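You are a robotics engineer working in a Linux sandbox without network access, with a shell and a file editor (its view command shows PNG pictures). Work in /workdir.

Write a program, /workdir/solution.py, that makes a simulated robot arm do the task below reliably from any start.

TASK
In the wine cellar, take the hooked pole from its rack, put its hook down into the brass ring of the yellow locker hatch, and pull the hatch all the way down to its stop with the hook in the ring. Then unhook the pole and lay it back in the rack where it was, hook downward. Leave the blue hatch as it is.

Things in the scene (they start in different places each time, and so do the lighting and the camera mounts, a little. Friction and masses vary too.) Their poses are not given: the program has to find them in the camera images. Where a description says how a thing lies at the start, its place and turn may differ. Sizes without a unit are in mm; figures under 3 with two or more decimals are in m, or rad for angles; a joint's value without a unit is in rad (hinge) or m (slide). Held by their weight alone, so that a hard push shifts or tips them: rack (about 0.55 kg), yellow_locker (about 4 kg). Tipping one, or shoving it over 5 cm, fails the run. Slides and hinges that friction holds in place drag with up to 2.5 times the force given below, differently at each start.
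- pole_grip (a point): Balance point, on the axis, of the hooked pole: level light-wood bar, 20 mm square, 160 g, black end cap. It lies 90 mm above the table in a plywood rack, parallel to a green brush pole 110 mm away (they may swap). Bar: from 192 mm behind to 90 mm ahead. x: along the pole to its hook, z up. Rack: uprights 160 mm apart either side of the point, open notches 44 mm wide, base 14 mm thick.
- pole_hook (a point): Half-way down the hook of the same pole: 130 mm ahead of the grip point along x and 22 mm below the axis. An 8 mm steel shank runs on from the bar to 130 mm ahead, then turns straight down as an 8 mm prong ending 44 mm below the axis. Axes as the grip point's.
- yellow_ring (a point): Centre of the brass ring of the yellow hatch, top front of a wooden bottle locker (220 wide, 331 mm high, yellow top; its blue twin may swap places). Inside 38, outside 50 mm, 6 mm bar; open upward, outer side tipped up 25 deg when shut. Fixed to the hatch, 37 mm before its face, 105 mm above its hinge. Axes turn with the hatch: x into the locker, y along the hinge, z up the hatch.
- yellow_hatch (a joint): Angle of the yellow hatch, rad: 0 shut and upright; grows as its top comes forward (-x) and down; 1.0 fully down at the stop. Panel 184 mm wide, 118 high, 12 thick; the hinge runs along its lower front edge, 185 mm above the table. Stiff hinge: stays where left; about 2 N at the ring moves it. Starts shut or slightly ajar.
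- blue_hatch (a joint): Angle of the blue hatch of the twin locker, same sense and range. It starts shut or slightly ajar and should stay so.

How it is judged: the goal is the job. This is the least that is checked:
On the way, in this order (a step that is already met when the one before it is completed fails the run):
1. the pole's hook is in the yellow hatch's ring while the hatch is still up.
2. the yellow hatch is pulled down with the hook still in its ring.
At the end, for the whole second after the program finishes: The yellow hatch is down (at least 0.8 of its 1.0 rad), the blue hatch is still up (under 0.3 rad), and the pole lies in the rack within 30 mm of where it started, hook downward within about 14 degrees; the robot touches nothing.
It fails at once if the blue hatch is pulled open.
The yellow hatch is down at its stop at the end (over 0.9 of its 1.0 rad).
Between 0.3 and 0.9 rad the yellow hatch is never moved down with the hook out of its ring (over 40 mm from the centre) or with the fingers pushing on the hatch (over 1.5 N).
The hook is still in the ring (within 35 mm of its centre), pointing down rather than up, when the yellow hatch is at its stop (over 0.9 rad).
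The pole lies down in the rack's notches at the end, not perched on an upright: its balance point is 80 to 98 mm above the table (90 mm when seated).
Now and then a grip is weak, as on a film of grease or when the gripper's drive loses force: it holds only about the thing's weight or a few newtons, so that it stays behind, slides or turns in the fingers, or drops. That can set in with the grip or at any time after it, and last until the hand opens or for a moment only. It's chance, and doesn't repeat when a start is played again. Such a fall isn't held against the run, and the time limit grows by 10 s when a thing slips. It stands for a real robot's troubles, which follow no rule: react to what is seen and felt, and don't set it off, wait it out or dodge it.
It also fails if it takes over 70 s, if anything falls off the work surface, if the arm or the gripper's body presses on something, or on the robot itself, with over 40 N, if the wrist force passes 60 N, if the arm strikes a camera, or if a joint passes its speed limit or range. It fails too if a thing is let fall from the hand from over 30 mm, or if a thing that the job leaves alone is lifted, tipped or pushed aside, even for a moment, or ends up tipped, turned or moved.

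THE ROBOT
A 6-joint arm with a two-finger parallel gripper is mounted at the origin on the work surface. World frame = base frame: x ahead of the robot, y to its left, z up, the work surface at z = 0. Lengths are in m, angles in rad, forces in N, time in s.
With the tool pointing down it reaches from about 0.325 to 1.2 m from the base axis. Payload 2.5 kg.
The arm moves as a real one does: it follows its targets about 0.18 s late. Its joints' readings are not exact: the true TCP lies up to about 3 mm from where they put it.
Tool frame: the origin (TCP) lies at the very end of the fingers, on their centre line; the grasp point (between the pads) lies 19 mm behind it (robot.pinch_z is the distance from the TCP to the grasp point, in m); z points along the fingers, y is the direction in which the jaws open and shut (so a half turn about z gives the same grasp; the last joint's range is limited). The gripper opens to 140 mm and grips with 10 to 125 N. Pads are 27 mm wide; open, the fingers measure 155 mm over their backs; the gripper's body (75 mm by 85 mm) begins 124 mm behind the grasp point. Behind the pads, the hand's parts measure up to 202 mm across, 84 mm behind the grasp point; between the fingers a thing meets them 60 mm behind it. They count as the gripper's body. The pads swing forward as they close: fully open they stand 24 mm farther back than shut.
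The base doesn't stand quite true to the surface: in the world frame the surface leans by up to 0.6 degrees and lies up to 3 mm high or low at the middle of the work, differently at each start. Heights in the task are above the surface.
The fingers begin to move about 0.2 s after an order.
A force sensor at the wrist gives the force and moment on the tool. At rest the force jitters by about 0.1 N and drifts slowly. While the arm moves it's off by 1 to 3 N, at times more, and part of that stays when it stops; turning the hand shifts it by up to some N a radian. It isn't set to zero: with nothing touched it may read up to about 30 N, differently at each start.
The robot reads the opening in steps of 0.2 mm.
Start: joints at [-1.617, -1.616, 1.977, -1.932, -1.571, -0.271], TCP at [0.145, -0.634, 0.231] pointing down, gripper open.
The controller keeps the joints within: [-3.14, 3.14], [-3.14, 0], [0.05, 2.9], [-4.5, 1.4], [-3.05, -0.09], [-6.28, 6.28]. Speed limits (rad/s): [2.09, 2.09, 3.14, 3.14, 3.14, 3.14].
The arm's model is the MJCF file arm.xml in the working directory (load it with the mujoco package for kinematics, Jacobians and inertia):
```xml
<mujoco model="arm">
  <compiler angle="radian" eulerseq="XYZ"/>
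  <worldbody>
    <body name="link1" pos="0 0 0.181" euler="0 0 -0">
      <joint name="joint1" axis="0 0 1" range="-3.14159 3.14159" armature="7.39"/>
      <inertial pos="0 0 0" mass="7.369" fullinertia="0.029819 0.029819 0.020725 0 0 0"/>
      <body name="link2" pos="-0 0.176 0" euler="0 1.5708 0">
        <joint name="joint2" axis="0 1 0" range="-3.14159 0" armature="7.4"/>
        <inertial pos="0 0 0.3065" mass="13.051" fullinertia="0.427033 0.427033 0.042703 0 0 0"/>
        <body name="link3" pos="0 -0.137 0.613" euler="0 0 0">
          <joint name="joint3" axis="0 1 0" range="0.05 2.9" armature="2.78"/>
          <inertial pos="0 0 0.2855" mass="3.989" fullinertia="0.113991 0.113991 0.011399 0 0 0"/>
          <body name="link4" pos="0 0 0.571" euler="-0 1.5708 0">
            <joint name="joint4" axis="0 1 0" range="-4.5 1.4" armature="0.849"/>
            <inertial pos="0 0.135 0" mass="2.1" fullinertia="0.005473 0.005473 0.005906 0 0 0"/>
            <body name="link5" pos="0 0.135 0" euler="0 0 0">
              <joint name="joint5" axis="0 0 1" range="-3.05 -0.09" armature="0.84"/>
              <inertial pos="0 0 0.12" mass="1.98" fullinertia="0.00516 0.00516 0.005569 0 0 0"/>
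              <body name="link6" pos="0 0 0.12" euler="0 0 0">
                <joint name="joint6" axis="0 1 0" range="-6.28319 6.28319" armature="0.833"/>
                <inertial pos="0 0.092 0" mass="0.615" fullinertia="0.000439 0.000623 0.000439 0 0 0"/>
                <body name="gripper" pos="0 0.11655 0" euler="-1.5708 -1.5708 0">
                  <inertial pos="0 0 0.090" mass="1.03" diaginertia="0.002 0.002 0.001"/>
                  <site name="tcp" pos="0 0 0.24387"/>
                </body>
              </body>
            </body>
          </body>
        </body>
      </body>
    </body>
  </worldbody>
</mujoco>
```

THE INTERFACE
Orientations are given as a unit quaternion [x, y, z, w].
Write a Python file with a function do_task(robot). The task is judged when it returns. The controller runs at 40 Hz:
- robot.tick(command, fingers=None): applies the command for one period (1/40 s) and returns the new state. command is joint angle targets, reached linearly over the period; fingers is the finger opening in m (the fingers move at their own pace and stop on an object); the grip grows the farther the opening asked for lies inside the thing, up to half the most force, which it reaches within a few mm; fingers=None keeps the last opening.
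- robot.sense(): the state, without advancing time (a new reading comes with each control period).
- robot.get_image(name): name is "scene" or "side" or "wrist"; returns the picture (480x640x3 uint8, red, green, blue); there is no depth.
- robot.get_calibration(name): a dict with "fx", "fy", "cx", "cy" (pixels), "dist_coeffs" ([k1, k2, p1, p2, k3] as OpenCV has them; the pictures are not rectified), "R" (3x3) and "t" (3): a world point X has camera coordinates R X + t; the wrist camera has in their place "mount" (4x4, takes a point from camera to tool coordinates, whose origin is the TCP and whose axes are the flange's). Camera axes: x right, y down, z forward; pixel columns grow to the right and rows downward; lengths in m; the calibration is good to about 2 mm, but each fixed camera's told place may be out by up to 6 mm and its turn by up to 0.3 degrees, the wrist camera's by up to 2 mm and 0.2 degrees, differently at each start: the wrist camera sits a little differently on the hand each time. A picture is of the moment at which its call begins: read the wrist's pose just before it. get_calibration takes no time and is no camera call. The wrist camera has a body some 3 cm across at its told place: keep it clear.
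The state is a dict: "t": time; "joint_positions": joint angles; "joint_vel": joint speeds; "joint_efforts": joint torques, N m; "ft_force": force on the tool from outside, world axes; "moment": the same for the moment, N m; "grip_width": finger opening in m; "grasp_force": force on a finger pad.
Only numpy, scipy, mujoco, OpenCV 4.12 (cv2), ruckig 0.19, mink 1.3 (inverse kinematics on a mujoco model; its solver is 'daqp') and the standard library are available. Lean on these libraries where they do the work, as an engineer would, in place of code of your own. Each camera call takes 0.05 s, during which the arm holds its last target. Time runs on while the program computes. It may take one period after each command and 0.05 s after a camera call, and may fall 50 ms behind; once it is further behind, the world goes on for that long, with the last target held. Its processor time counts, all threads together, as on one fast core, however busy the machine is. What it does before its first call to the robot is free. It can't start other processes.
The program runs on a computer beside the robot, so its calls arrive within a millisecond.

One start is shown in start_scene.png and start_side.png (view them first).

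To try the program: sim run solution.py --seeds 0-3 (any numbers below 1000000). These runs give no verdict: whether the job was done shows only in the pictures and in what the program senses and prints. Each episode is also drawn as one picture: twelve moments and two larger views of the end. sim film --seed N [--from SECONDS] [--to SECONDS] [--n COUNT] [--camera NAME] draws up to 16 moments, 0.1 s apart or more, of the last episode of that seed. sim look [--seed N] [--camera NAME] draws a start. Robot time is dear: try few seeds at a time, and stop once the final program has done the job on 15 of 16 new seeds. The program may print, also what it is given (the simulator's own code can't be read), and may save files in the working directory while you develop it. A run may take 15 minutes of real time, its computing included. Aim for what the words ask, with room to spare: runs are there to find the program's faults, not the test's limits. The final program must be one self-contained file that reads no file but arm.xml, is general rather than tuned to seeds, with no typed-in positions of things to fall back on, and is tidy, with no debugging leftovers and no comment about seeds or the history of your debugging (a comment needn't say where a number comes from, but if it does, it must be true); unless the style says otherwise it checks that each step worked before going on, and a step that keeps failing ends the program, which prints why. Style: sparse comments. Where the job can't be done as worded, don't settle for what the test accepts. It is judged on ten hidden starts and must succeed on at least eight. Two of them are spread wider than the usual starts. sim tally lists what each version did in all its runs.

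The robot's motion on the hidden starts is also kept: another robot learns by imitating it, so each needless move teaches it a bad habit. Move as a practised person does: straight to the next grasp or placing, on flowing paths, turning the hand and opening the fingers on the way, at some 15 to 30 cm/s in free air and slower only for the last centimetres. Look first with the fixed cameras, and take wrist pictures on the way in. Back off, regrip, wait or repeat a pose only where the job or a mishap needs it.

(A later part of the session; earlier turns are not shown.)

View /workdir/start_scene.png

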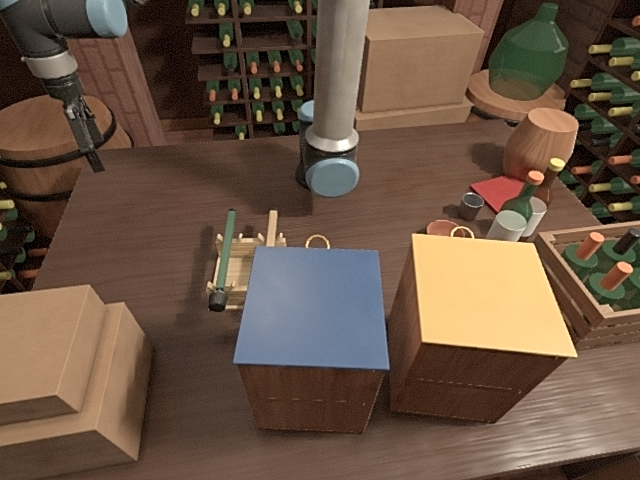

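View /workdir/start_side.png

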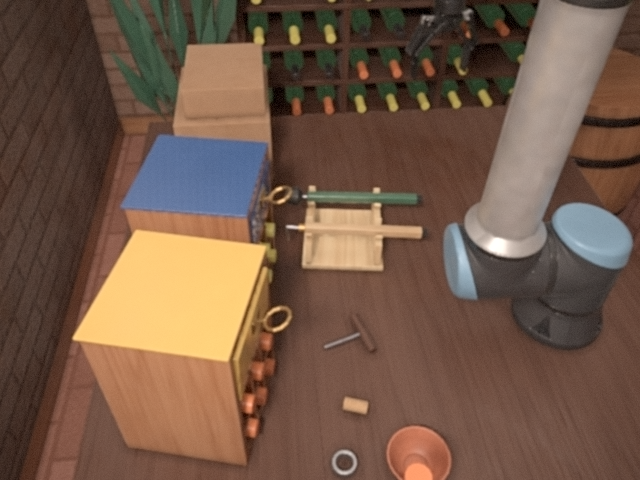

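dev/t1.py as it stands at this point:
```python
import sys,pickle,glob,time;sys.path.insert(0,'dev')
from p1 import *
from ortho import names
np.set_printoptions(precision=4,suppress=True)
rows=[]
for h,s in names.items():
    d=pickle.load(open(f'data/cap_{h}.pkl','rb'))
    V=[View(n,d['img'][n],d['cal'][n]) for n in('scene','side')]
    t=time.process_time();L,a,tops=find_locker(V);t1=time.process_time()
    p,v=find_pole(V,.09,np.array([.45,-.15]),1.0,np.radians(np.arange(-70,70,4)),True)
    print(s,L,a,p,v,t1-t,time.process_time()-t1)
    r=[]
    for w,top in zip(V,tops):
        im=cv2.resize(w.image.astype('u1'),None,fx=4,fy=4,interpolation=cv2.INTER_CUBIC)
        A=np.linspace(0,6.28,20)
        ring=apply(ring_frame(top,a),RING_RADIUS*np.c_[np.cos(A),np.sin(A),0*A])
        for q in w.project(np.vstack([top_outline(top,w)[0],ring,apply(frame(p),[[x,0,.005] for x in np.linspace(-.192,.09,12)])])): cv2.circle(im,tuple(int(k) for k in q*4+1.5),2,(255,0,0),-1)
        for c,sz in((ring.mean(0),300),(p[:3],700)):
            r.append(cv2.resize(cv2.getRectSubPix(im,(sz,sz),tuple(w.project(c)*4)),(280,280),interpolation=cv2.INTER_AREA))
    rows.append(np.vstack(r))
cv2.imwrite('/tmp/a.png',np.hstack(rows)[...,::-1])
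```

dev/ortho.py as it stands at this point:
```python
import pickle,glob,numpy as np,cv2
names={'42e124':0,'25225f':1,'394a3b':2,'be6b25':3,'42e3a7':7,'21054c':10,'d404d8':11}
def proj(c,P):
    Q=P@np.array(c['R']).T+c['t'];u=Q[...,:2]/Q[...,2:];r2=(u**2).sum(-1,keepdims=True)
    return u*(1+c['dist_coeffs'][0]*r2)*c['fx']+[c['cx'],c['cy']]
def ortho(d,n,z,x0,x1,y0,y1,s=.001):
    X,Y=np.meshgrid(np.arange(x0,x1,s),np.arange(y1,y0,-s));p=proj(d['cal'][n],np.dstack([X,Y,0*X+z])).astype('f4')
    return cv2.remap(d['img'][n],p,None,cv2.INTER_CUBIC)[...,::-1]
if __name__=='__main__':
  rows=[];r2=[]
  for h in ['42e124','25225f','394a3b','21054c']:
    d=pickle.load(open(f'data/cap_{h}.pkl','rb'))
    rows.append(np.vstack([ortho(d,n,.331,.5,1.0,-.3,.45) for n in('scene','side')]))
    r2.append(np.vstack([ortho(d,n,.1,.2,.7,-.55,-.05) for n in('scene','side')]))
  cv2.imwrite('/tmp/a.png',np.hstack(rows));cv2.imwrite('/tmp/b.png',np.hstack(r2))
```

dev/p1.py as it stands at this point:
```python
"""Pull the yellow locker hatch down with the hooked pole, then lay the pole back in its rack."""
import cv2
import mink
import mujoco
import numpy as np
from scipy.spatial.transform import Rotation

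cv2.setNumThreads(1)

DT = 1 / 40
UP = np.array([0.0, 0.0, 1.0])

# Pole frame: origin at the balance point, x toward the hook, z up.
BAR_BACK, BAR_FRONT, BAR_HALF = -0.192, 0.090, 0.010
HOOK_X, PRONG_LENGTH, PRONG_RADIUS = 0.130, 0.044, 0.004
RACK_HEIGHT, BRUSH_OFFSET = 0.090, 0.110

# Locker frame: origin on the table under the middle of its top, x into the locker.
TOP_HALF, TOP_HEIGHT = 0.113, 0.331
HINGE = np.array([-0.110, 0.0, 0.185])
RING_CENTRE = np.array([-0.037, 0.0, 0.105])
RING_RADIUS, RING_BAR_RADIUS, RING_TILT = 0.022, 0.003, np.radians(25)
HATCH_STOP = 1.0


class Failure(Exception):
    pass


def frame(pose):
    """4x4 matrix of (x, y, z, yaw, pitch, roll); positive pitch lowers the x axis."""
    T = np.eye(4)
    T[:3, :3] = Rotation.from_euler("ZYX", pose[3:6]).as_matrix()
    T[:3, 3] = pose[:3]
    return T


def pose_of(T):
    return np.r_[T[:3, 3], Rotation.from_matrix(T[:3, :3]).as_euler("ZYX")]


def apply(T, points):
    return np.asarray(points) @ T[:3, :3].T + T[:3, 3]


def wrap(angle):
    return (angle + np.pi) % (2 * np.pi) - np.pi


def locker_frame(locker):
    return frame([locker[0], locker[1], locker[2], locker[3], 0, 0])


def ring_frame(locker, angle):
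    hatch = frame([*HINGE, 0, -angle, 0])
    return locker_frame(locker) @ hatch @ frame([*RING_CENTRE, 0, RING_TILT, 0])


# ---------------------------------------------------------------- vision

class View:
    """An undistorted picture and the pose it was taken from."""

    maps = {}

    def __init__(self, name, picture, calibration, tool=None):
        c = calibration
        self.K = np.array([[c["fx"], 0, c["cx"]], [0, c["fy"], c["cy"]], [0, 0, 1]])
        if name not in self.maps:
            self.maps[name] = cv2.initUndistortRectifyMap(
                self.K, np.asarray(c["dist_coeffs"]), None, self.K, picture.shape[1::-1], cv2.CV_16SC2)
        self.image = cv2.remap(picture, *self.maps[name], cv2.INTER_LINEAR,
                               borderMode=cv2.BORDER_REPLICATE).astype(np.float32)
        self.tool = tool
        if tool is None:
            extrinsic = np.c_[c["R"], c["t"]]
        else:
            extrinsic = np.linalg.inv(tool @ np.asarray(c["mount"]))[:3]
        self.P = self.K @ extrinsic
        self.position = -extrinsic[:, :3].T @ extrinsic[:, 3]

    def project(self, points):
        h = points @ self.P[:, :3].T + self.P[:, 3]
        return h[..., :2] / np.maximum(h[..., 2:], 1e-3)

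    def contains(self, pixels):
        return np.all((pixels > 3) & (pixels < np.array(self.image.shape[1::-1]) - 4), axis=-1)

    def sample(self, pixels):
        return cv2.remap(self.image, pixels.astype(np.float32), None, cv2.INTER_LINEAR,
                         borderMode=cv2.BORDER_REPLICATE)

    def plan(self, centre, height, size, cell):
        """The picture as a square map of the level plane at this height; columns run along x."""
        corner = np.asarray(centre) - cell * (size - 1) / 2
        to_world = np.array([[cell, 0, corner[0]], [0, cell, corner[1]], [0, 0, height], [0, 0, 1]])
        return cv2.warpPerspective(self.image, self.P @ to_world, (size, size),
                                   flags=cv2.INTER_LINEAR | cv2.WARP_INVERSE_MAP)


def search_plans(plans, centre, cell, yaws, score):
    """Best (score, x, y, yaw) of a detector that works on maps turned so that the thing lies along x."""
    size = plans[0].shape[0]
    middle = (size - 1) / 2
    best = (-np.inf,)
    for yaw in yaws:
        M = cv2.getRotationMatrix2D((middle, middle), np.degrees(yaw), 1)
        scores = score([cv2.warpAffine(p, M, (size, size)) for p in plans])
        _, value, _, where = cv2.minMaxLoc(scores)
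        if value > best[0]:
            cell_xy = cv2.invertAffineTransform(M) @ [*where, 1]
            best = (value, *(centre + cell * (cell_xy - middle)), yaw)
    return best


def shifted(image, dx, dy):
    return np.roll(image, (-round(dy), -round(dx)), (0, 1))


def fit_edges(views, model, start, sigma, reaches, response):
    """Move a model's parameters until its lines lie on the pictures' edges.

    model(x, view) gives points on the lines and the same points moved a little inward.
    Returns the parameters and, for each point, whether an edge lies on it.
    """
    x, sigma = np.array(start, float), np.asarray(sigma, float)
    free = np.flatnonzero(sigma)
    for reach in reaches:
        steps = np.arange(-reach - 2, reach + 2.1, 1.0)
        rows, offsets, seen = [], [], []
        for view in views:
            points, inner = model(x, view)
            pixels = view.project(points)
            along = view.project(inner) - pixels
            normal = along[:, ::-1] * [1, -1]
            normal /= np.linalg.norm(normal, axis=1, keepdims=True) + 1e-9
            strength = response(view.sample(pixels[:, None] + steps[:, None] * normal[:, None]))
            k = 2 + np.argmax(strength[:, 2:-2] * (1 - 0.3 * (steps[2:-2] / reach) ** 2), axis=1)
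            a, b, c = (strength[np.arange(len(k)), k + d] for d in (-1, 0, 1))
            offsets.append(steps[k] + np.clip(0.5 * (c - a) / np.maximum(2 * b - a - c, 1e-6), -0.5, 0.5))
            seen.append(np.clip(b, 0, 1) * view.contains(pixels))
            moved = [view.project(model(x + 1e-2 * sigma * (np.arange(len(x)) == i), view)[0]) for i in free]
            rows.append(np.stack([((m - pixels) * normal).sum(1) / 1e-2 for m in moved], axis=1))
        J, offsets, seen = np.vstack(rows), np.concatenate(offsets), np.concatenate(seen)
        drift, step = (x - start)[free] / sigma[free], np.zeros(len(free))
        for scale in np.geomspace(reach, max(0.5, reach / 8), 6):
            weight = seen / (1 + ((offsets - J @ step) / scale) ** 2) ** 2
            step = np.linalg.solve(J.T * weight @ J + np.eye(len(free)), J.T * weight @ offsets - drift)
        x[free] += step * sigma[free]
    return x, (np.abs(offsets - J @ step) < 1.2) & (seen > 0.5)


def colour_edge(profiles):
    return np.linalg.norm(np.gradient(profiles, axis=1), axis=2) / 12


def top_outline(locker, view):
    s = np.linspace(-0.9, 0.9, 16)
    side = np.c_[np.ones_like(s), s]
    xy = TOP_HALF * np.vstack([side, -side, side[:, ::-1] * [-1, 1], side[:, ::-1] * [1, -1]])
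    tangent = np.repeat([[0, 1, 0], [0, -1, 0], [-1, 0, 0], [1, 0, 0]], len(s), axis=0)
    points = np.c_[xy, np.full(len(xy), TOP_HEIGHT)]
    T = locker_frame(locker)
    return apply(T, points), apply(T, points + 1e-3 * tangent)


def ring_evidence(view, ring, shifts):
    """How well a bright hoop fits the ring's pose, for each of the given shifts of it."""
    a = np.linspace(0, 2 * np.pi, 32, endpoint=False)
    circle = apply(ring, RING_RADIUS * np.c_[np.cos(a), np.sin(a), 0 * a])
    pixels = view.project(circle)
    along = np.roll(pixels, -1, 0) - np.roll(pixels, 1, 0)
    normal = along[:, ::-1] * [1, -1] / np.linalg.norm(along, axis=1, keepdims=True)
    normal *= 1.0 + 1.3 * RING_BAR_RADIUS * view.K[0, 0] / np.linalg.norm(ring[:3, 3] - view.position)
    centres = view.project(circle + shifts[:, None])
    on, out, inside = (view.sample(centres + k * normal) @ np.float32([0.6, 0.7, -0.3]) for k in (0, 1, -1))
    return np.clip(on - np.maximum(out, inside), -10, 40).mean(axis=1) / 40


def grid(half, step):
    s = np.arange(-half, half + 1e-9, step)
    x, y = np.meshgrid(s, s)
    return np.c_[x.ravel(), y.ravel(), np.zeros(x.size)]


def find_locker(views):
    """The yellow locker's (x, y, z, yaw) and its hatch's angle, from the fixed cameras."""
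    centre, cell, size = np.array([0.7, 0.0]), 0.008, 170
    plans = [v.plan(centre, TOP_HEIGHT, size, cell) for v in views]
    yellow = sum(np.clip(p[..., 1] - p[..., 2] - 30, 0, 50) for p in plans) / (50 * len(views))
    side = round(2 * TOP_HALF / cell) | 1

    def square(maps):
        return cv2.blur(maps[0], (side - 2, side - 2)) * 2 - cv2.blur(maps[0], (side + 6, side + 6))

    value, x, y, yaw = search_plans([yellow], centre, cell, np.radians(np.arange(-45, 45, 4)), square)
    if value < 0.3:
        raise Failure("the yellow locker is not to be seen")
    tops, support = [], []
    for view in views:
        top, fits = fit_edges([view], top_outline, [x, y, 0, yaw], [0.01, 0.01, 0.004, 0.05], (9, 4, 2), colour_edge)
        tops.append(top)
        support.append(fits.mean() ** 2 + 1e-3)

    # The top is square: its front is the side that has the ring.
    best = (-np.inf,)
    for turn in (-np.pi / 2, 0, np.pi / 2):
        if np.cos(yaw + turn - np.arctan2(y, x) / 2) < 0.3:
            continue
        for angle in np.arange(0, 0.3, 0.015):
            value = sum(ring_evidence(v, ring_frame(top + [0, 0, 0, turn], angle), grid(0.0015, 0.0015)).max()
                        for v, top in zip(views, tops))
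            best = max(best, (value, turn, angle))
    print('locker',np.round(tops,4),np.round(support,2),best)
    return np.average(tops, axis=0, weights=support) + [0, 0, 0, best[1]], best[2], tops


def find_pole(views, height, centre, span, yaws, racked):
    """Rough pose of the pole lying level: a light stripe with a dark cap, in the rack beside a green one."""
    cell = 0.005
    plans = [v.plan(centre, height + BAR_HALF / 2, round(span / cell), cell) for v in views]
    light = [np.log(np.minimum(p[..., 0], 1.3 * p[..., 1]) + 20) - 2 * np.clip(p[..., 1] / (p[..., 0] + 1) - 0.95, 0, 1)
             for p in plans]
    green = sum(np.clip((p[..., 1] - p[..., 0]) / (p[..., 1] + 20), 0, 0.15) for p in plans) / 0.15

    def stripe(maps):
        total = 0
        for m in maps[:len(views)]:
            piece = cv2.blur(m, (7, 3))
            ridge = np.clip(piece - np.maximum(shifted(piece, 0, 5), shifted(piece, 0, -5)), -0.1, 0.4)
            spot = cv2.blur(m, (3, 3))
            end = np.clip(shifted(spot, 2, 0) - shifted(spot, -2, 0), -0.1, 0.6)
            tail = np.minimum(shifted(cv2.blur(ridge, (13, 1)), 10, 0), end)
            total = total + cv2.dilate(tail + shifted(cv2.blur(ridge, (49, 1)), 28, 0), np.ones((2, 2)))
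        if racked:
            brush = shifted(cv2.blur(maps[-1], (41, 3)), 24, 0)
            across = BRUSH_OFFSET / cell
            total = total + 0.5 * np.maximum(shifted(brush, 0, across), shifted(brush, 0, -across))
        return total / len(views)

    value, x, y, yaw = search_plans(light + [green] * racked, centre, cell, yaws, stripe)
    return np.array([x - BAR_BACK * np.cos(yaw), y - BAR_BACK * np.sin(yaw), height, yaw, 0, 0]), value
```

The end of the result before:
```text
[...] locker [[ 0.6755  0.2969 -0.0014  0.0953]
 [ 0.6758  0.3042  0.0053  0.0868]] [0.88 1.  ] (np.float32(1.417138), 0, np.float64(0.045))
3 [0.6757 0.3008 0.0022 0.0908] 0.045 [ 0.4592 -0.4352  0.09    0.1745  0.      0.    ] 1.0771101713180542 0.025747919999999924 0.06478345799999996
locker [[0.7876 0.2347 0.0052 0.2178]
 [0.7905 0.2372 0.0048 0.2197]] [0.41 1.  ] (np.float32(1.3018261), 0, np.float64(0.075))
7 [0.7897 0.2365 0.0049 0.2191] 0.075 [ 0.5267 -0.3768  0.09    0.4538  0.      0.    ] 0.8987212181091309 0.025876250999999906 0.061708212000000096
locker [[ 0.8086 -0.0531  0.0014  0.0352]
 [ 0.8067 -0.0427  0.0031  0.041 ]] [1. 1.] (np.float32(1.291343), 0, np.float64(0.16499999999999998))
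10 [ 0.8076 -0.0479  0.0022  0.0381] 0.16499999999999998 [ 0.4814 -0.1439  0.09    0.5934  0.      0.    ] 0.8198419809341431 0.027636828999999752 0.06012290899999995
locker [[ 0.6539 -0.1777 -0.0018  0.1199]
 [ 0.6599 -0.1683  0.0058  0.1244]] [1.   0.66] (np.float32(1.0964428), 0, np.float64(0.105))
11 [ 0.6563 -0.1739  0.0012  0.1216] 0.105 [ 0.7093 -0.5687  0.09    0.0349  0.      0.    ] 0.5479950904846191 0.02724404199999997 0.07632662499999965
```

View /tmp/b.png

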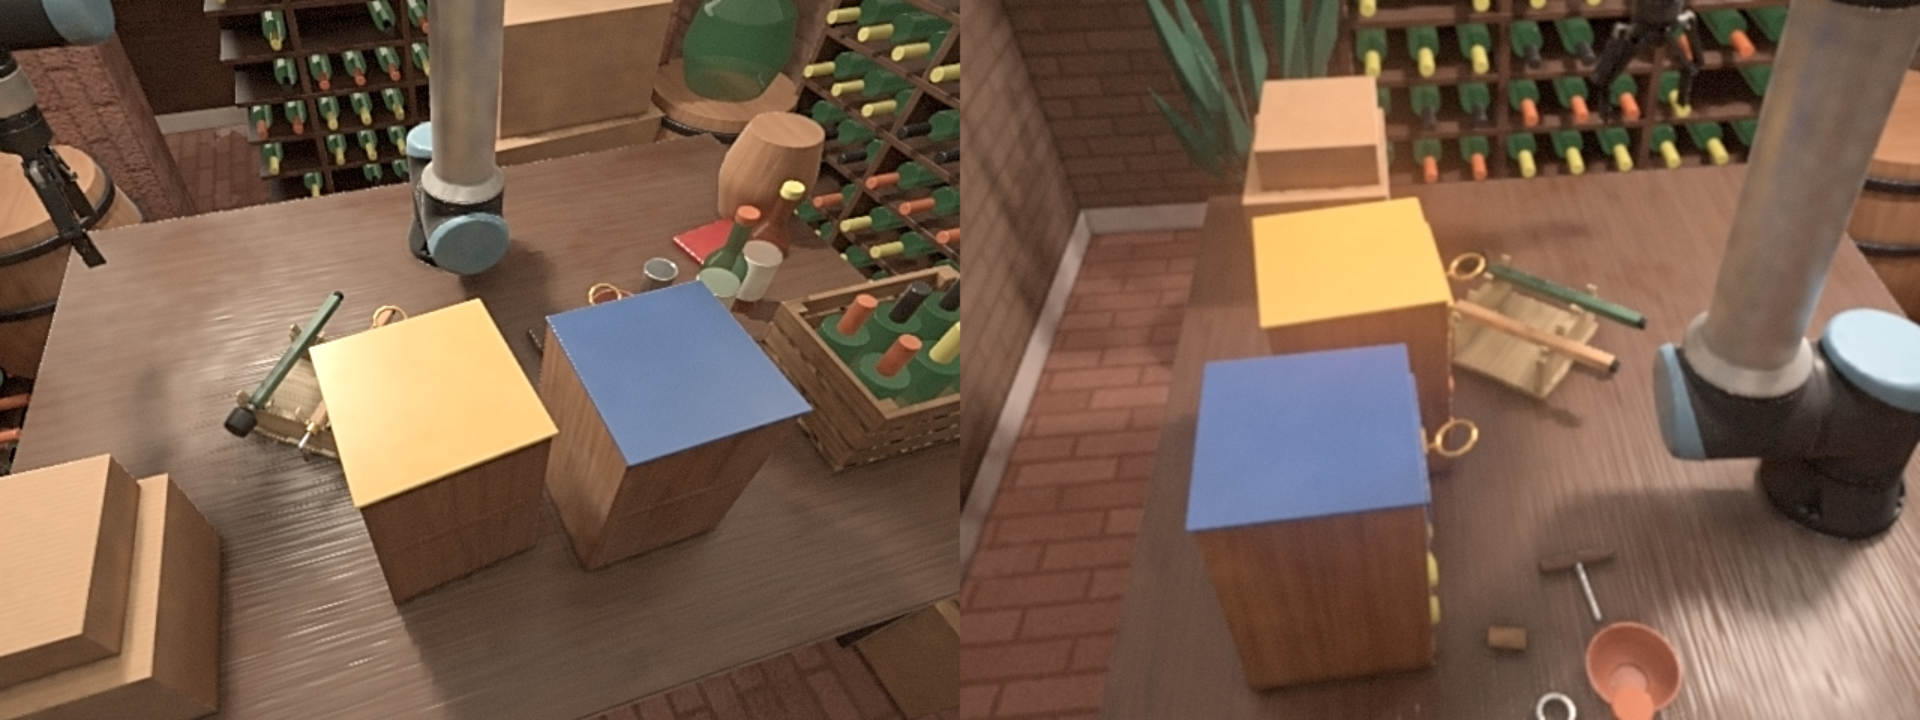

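```bash
cd /workdir; python - <<'E'
s=open('dev/p1.py').read()
s=s.replace("""            brush = shifted(cv2.blur(maps[-1], (41, 3)), 24, 0)
""","""            brush = cv2.blur(maps[-1], (41, 3))
            brush = shifted(brush - np.maximum(shifted(brush, 0, 7), shifted(brush, 0, -7)), 24, 0)
""").replace("total + 0.5 * np.maximum(shifted(brush","total + np.maximum(shifted(brush").replace("[-0.110, 0.0, 0.185]","[-0.113, 0.0, 0.185]")
open('dev/p1.py','w').write(s)
E
python dev/t1.py | grep -v locker; python -c "
import mujoco,numpy as np,mink
m=mujoco.MjModel.from_xml_path('arm.xml');d=mujoco.MjData(m);d.qpos[:]=[-1.617,-1.616,1.977,-1.932,-1.571,-0.271];mujoco.mj_forward(m,d);print(d.site_xpos,d.site_xmat.reshape(3,3).round(3));print(mink.solve_ik.__doc__)"
```

```text
 [ 0.7704 -0.193   0.0012 -0.5568]] [1. 1.] (np.float32(0.76114774), 0, np.float64(0.105))
0 [ 0.7721 -0.199   0.0033 -0.5579] 0.105 [ 0.4453 -0.3565  0.09    0.1745  0.      0.    ] 1.0470598936080933 0.13910741900000012 0.06272169899999991
 [ 0.672   0.1552  0.0003  0.2074]] [1.   0.97] (np.float32(0.9971968), 0, np.float64(0.0))
1 [ 0.6756  0.1521 -0.0003  0.2067] 0.0 [ 0.5129 -0.2454  0.09    0.0349  0.      0.    ] 1.3923957347869873 0.02511919099999993 0.06938930500000007
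 [ 0.6911 -0.2171 -0.0001 -0.0393]] [0.97 1.  ] (np.float32(1.4693727), 0, np.float64(0.09))
2 [ 0.6879 -0.2207 -0.0004 -0.0343] 0.09 [ 0.3428 -0.352   0.09   -0.1745  0.      0.    ] 1.2035284042358398 0.02426124499999993 0.07123127200000012
 [ 0.6758  0.3042  0.0053  0.0868]] [0.88 1.  ] (np.float32(1.4333146), 0, np.float64(0.0))
3 [0.6757 0.3008 0.0022 0.0908] 0.0 [ 0.4592 -0.4352  0.09    0.1745  0.      0.    ] 1.463271141052246 0.023783577999999972 0.06824313700000006
 [0.7905 0.2372 0.0048 0.2197]] [0.41 1.  ] (np.float32(1.4594848), 0, np.float64(0.06))
7 [0.7897 0.2365 0.0049 0.2191] 0.06 [ 0.533  -0.3834  0.09    0.384   0.      0.    ] 1.125787615776062 0.023786737999999863 0.06807593100000009
 [ 0.8067 -0.0427  0.0031  0.041 ]] [1. 1.] (np.float32(1.4928718), 0, np.float64(0.135))
10 [ 0.8076 -0.0479  0.0022  0.0381] 0.135 [ 0.4814 -0.1439  0.09    0.5934  0.      0.    ] 0.9998143911361694 0.025572645000000005 0.06323323399999992
 [ 0.6599 -0.1683  0.0058  0.1244]] [1.   0.66] (np.float32(1.3109248), 0, np.float64(0.105))
11 [ 0.6563 -0.1739  0.0012  0.1216] 0.105 [ 0.4342 -0.2994  0.09   -0.6632  0.      0.    ] 0.4700300097465515 0.02814879399999981 0.06637769300000018
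[[ 0.14480068 -0.63393224  0.23129264]] [[ 0.223 -0.975 -0.   ]
 [-0.975 -0.223 -0.   ]
 [ 0.     0.    -1.   ]]
Solve the differential inverse kinematics problem.

Computes a velocity tangent to the current robot configuration. The computed
velocity satisfies at (weighted) best the set of provided kinematic tasks.

Args:
    configuration: Robot configuration.
    tasks: List of kinematic tasks.
    dt: Integration timestep in [s].
    solver: Backend quadratic programming (QP) solver.
    damping: Levenberg-Marquardt damping applied to all tasks. Higher values
        improve numerical stability but slow down task convergence. This
        value applies to all dofs, including floating-base coordinates.
    safety_break: If True, stop execution and raise an exception if
        the current configuration is outside limits. If False, print a
        warning and continue execution.
    limits: List of limits to enforce. Set to empty list to disable. If None,
        defaults to a configuration limit.
    constraints: List of tasks to enforce as equality constraints. These tasks
        will be satisfied exactly rather than in a least-squares sense.
    kwargs: Keyword arguments to forward to the backend QP solver.

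Raises:
    NotWithinConfigurationLimits: If the current configuration is outside
        the joint limits and `safety_break` is True.
    NoSolutionFound: If the QP solver fails to find a solution.

Returns:
    Velocity :math:`v` in tangent space.
```

```bash
cd /workdir; python -c "
import sys,pickle;sys.path.insert(0,'dev')
from ortho import *
d=pickle.load(open('data/cap_d404d8.pkl','rb'))
r=[]
for n in('scene','side'):
    im=np.ascontiguousarray(ortho(d,n,.095,.15,.75,-.55,.05))
    cv2.circle(im,(434-150,50+299),3,(0,0,255),-1);cv2.circle(im,(457-150,50+291),3,(255,0,0),-1);r.append(im)
cv2.imwrite('/tmp/b.png',np.hstack(r))"
for s in 12 13 14 15 16 17 18 19 20 21 22 23; do sim look --seed $s --camera side; done >/dev/null;  python -c "
import cv2,numpy as np
a=[cv2.imread(f'pics/look_{i}.png') for i in range(14,26)]
cv2.imwrite('/tmp/a.png',cv2.resize(np.vstack([np.hstack(a[k:k+4]) for k in (0,4,8)]),None,fx=.78,fy=.78,interpolation=cv2.INTER_AREA))"
```

View /tmp/b.png

View /tmp/a.png

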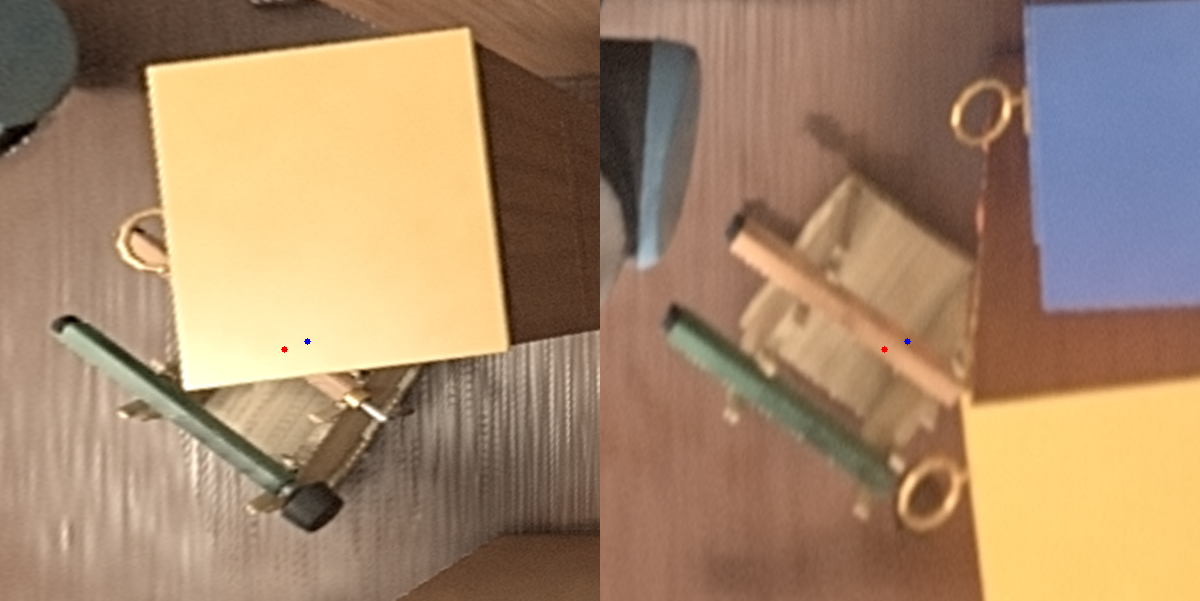

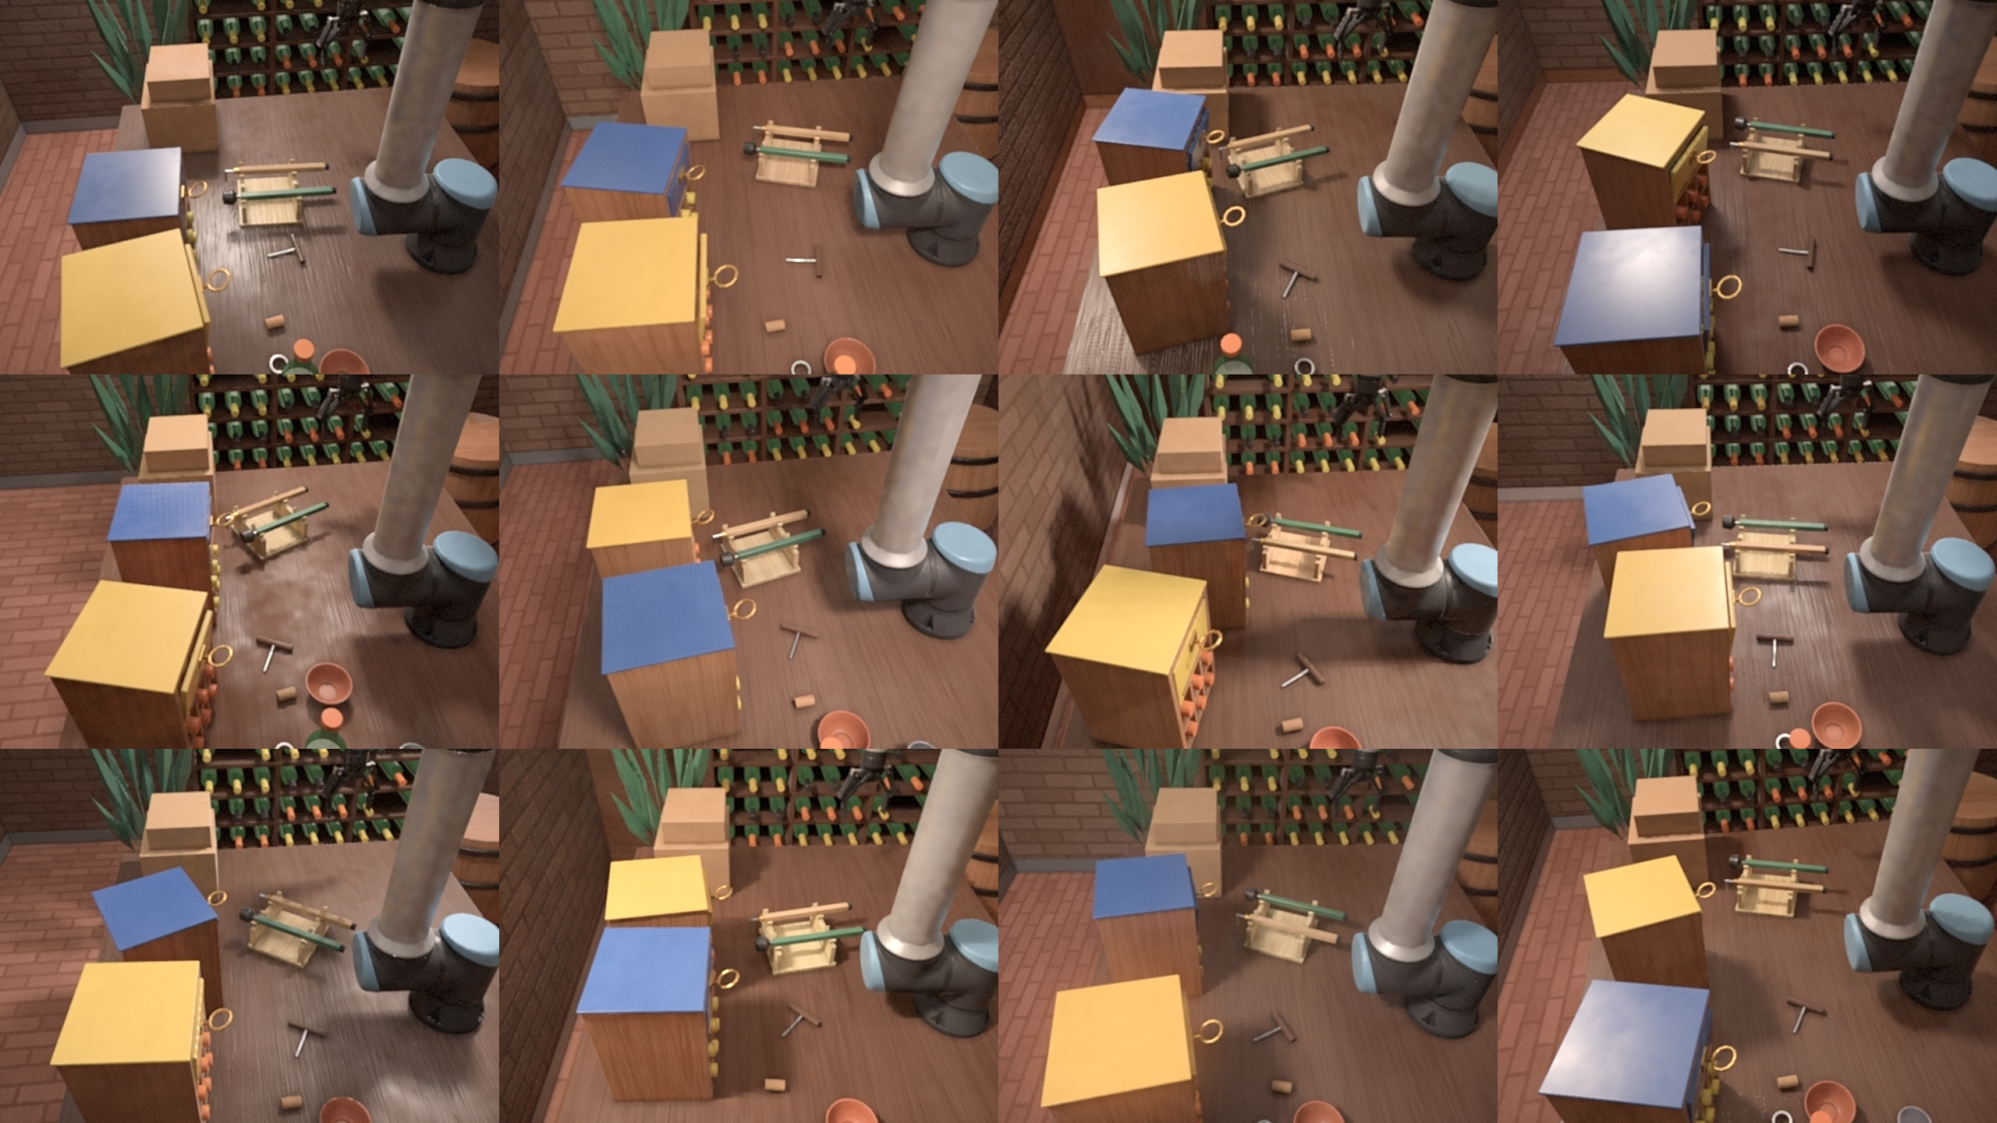

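```bash
cd /workdir; sed -i "/print('locker'/d; s/, best\[2\], tops$/, best[2]/" dev/p1.py; cat > dev/p2.py <<'E'


def bar_outline(pose, view):
    T = frame(pose)
    eye = apply(np.linalg.inv(T), view.position)
    corners = BAR_HALF * np.array([[1, 1], [1, -1], [-1, -1], [-1, 1]])
    bearing = (corners[:, 0] * eye[2] - corners[:, 1] * eye[1]) / (eye[1:] @ eye[1:] - corners @ eye[1:])
    left, right = corners[np.argmax(bearing)], corners[np.argmin(bearing)]
    xs = np.linspace(BAR_BACK + 0.006, BAR_FRONT - 0.004, 36)
    ys = np.linspace(-0.8, 0.8, 6) * BAR_HALF
    points = np.vstack([[[x, *left] for x in xs], [[x, *right] for x in xs],
                        [[BAR_FRONT, y, BAR_HALF] for y in ys], [[BAR_BACK, y, BAR_HALF] for y in ys]])
    tangent = np.repeat([[1, 0, 0], [-1, 0, 0], [0, -1, 0], [0, 1, 0]], [36, 36, 6, 6], axis=0)
    return apply(T, points), apply(T, points + 1e-3 * tangent)


# ---------------------------------------------------------------- motion
from scipy.interpolate import BSpline
from scipy.ndimage import uniform_filter1d
FLIP = np.diag([1.0, -1.0, -1.0, 1.0])


def curve(poses, count=120):
    """Points on a smooth curve that rounds off the polygon through the poses."""
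    degree = min(2, len(poses) - 1)
    knots = np.r_[[0] * degree, np.linspace(0, 1, len(poses) - degree + 1), [1] * degree]
    return BSpline(knots, np.array(poses), degree)(np.linspace(0, 1, count))


def timed(path, speed=0.28, leave=(0, 1), arrive=(0, 1), acceleration=0.7):
    """One pose per tick along the path; leave and arrive are (distance, speed) of its slow ends."""
    steps = np.diff(path, axis=0) * [1, 1, 1, 0.2, 0.2, 0.2]
    ds = np.linalg.norm(steps, axis=1) + 1e-7
    s = np.r_[0, np.cumsum(ds)]
    bend = np.linalg.norm(np.diff(steps / ds[:, None], axis=0), axis=1) / ds[1:]
    v = np.minimum(speed, np.r_[0, np.sqrt(acceleration / (bend + 1e-6)), 0])
    v = np.where(s < leave[0], np.minimum(v, leave[1]), v)
    v = np.where(s[-1] - s < arrive[0], np.minimum(v, arrive[1]), v)
    v = np.sqrt(np.min(v ** 2 + 2 * acceleration * np.abs(s - s[:, None]), axis=1))
    t = np.r_[0, np.cumsum(2 * ds / (v[1:] + v[:-1]))]
    ticks = np.arange(-2 * DT, t[-1] + 3 * DT, DT)
    return uniform_filter1d(np.stack([np.interp(ticks, t, p) for p in path.T], axis=1), 5, axis=0, mode="nearest")


class Arm:
    def __init__(self, robot):
        self.robot = robot
        model = mujoco.MjModel.from_xml_path("arm.xml")
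        self.commanded, self.measured = mink.Configuration(model), mink.Configuration(model)
        self.task = mink.FrameTask("tcp", "site", position_cost=1.0, orientation_cost=0.3)
        self.limits = [mink.ConfigurationLimit(model)]
        self.calibration = {name: robot.get_calibration(name) for name in ("scene", "side", "wrist")}
        self.state = robot.sense()
        self.commanded.update(np.array(self.state["joint_positions"]))
        self.target = self.hand()
        self.track, self.index = self.target[None], 0

    def tool(self):
        self.measured.update(np.array(self.state["joint_positions"]))
        return self.measured.get_transform_frame_to_world("tcp", "site").as_matrix()

    def hand(self):
        return pose_of(self.tool() @ FLIP)

    def tick(self, fingers=None, advance=1):
        self.index = min(self.index + advance, len(self.track) - 1)
        self.target = self.track[self.index].copy()
        self.task.set_target(mink.SE3.from_matrix(frame(self.target) @ FLIP))
        for _ in range(2):
            velocity = mink.solve_ik(self.commanded, [self.task], DT, "daqp", damping=1e-6, limits=self.limits)
            self.commanded.integrate_inplace(velocity, DT)
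        self.state = self.robot.tick(self.commanded.q, fingers)

    def follow(self, track, fingers=None, settle=0.0):
        self.track, self.index = np.vstack([track, np.repeat(track[-1:], round(settle / DT), axis=0)]), 0
        while self.index < len(self.track) - 1:
            self.tick(fingers)
            yield

    def run(self, *a, **k):
        for _ in self.follow(*a, **k): pass

    def look(self, name):
        if self.index < len(self.track) - 1:
            self.tick(advance=2)
            self.index += 1
        self.state = self.robot.sense()
        tool = self.tool() if name == "wrist" else None
        return View(name, self.robot.get_image(name), self.calibration[name], tool)
E
cat > dev/log.py <<'E'


_do = do_task
def do_task(robot):
    import pickle, hashlib, time, traceback
    class Spy:
        def __init__(s): s.T = []; s.I = []; s.pinch_z = robot.pinch_z; s.c = time.process_time()
        def tick(s, q, f=None):
            c = time.process_time() - s.c
            st = robot.tick(q, f); s.T.append((np.array(q), f, st, c)); s.c = time.process_time(); return st
        def sense(s): return robot.sense()
        def get_calibration(s, n): return robot.get_calibration(n)
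        def get_image(s, n):
            st = robot.sense(); im = robot.get_image(n); s.I.append((n, st, im)); s.c = time.process_time(); return im
    spy = Spy()
    try: _do(spy)
    except Exception: print(traceback.format_exc())
    cal = {n: robot.get_calibration(n) for n in ('scene', 'side', 'wrist')}
    h = hashlib.md5(np.asarray(cal['scene']['t']).tobytes()).hexdigest()[:6]
    print('log', h)
    pickle.dump(dict(T=spy.T, I=spy.I, cal=cal), open(f'data/log_{h}.pkl', 'wb'))
E
cat > dev/m1.py <<'E'


def do_task(robot):
    np.set_printoptions(precision=4, suppress=True)
    arm = Arm(robot)
    V = [arm.look(n) for n in ("scene", "side")]
    L, a = find_locker(V)
    p, v = find_pole(V, .09, np.array([.45, -.15]), 1.0, np.radians(np.arange(-70, 70, 4)), True)
    p, f = fit_edges(V, bar_outline, p, [.005, .005, 0, .03, 0, 0], (4, 2), colour_edge)
    print(L, a, p, f.mean())
    Z = np.r_[0, 0, 1., 0, 0, 0]
    done = 0
    for _ in arm.follow(timed(curve([arm.target, p + .17 * Z, p + .07 * Z])), 0.06, .3):
        if arm.index % 14 == 0: arm.look("wrist")
    w = arm.look("wrist")
    p, f = fit_edges([w], bar_outline, p, [.005, .005, .003, .03, 0, 0], (14, 6, 3), colour_edge)
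    print(p, f.mean())
    arm.run(timed(curve([arm.target, p + .03 * Z, p - .028 * Z])), settle=.25)
    arm.look("wrist")
    arm.run(arm.target[None], 0.0, 1.2)
    arm.look("wrist")
    R = ring_frame(L, a)
    def hand(hook): return np.r_[hook - HOOK_X * np.r_[np.cos(L[3]), np.sin(L[3]), 0] - .028 * UP, L[3], 0, 0]
    g = hand(R[:3, 3] + .095 * UP)
    u = arm.target.copy(); u[2] = .36
    for _ in arm.follow(timed(curve([arm.target, u, g + .03 * Z, g]), leave=(.02, .08)), settle=.3):
        if arm.index % 14 == 0: arm.look("wrist")
    for n in ("wrist", "scene", "side"): arm.look(n)
    def hook(t, gap, lift):
        F = ring_frame(L, t)
        return hand(apply(F, [-RING_RADIUS, 0, 0]) + (0.007 + gap) * np.r_[np.cos(L[3]), np.sin(L[3]), 0] + (0.007 + lift) * UP)
    arm.run(timed(curve([g, hook(a, .012, .008)]), speed=.08), settle=.3)
    for n in ("wrist",): arm.look(n)
    F0 = arm.state["ft_force"].copy()
    path = [arm.target] + [hook(t, np.interp(t, [.55, .8], [0, .006]), np.interp(t, [.25, .5], [.008, 0])) for t in np.linspace(a, 1.08, 30)]
    for _ in arm.follow(timed(curve(path), speed=.06, arrive=(.025, .012)), settle=.3):
        if np.linalg.norm(arm.state["ft_force"] - F0) > 9: print("stop", len(arm.track) - arm.index); break
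        if arm.index % 20 == 0: arm.look("wrist")
    arm.run(timed(curve([arm.hand(), arm.hand() + .09 * Z]), speed=.1), settle=.3)
    for n in ("wrist", "scene", "side"): arm.look(n)
    u = p + .2 * Z
    arm.run(timed(curve([arm.target, hand(R[:3, 3] + .05 * UP) - .14 * np.r_[np.cos(L[3]), np.sin(L[3]), 0, 0, 0, 0], u, p - .031 * Z]), arrive=(.02, .02)), settle=.3)
    arm.look("wrist")
    arm.run(arm.target[None], 0.06, .8)
    arm.run(timed(curve([arm.target, p + .07 * Z])), settle=.3)
    for n in ("wrist", "scene", "side"): arm.look(n)
E
cat dev/p1.py dev/p2.py dev/m1.py dev/log.py > dev/run.py; time sim run dev/run.py --seeds 3
```

```text
seed 3: ran (22.97 s, 0.2 s of it while the program computed)
  peaks (forces smoothed over 0.04 s; joint_speed as a share of its limit): {'wrist_N': 59.02, 'joint_speed': 0.44}
  printed:
    [0.6757 0.3008 0.0022 0.0908] 0.0 [ 0.4614 -0.4394  0.09    0.1483  0.      0.    ] 0.7976190476190477
    [ 0.4604 -0.4394  0.0888  0.1568  0.      0.    ] 0.5833333333333334
    stop 133
    log be6b25
seed 3 drawn, picture: /workdir/pics/film_16_3.png
1 run

real	1m39.198s
user	0m0.042s
sys	0m0.008s
```

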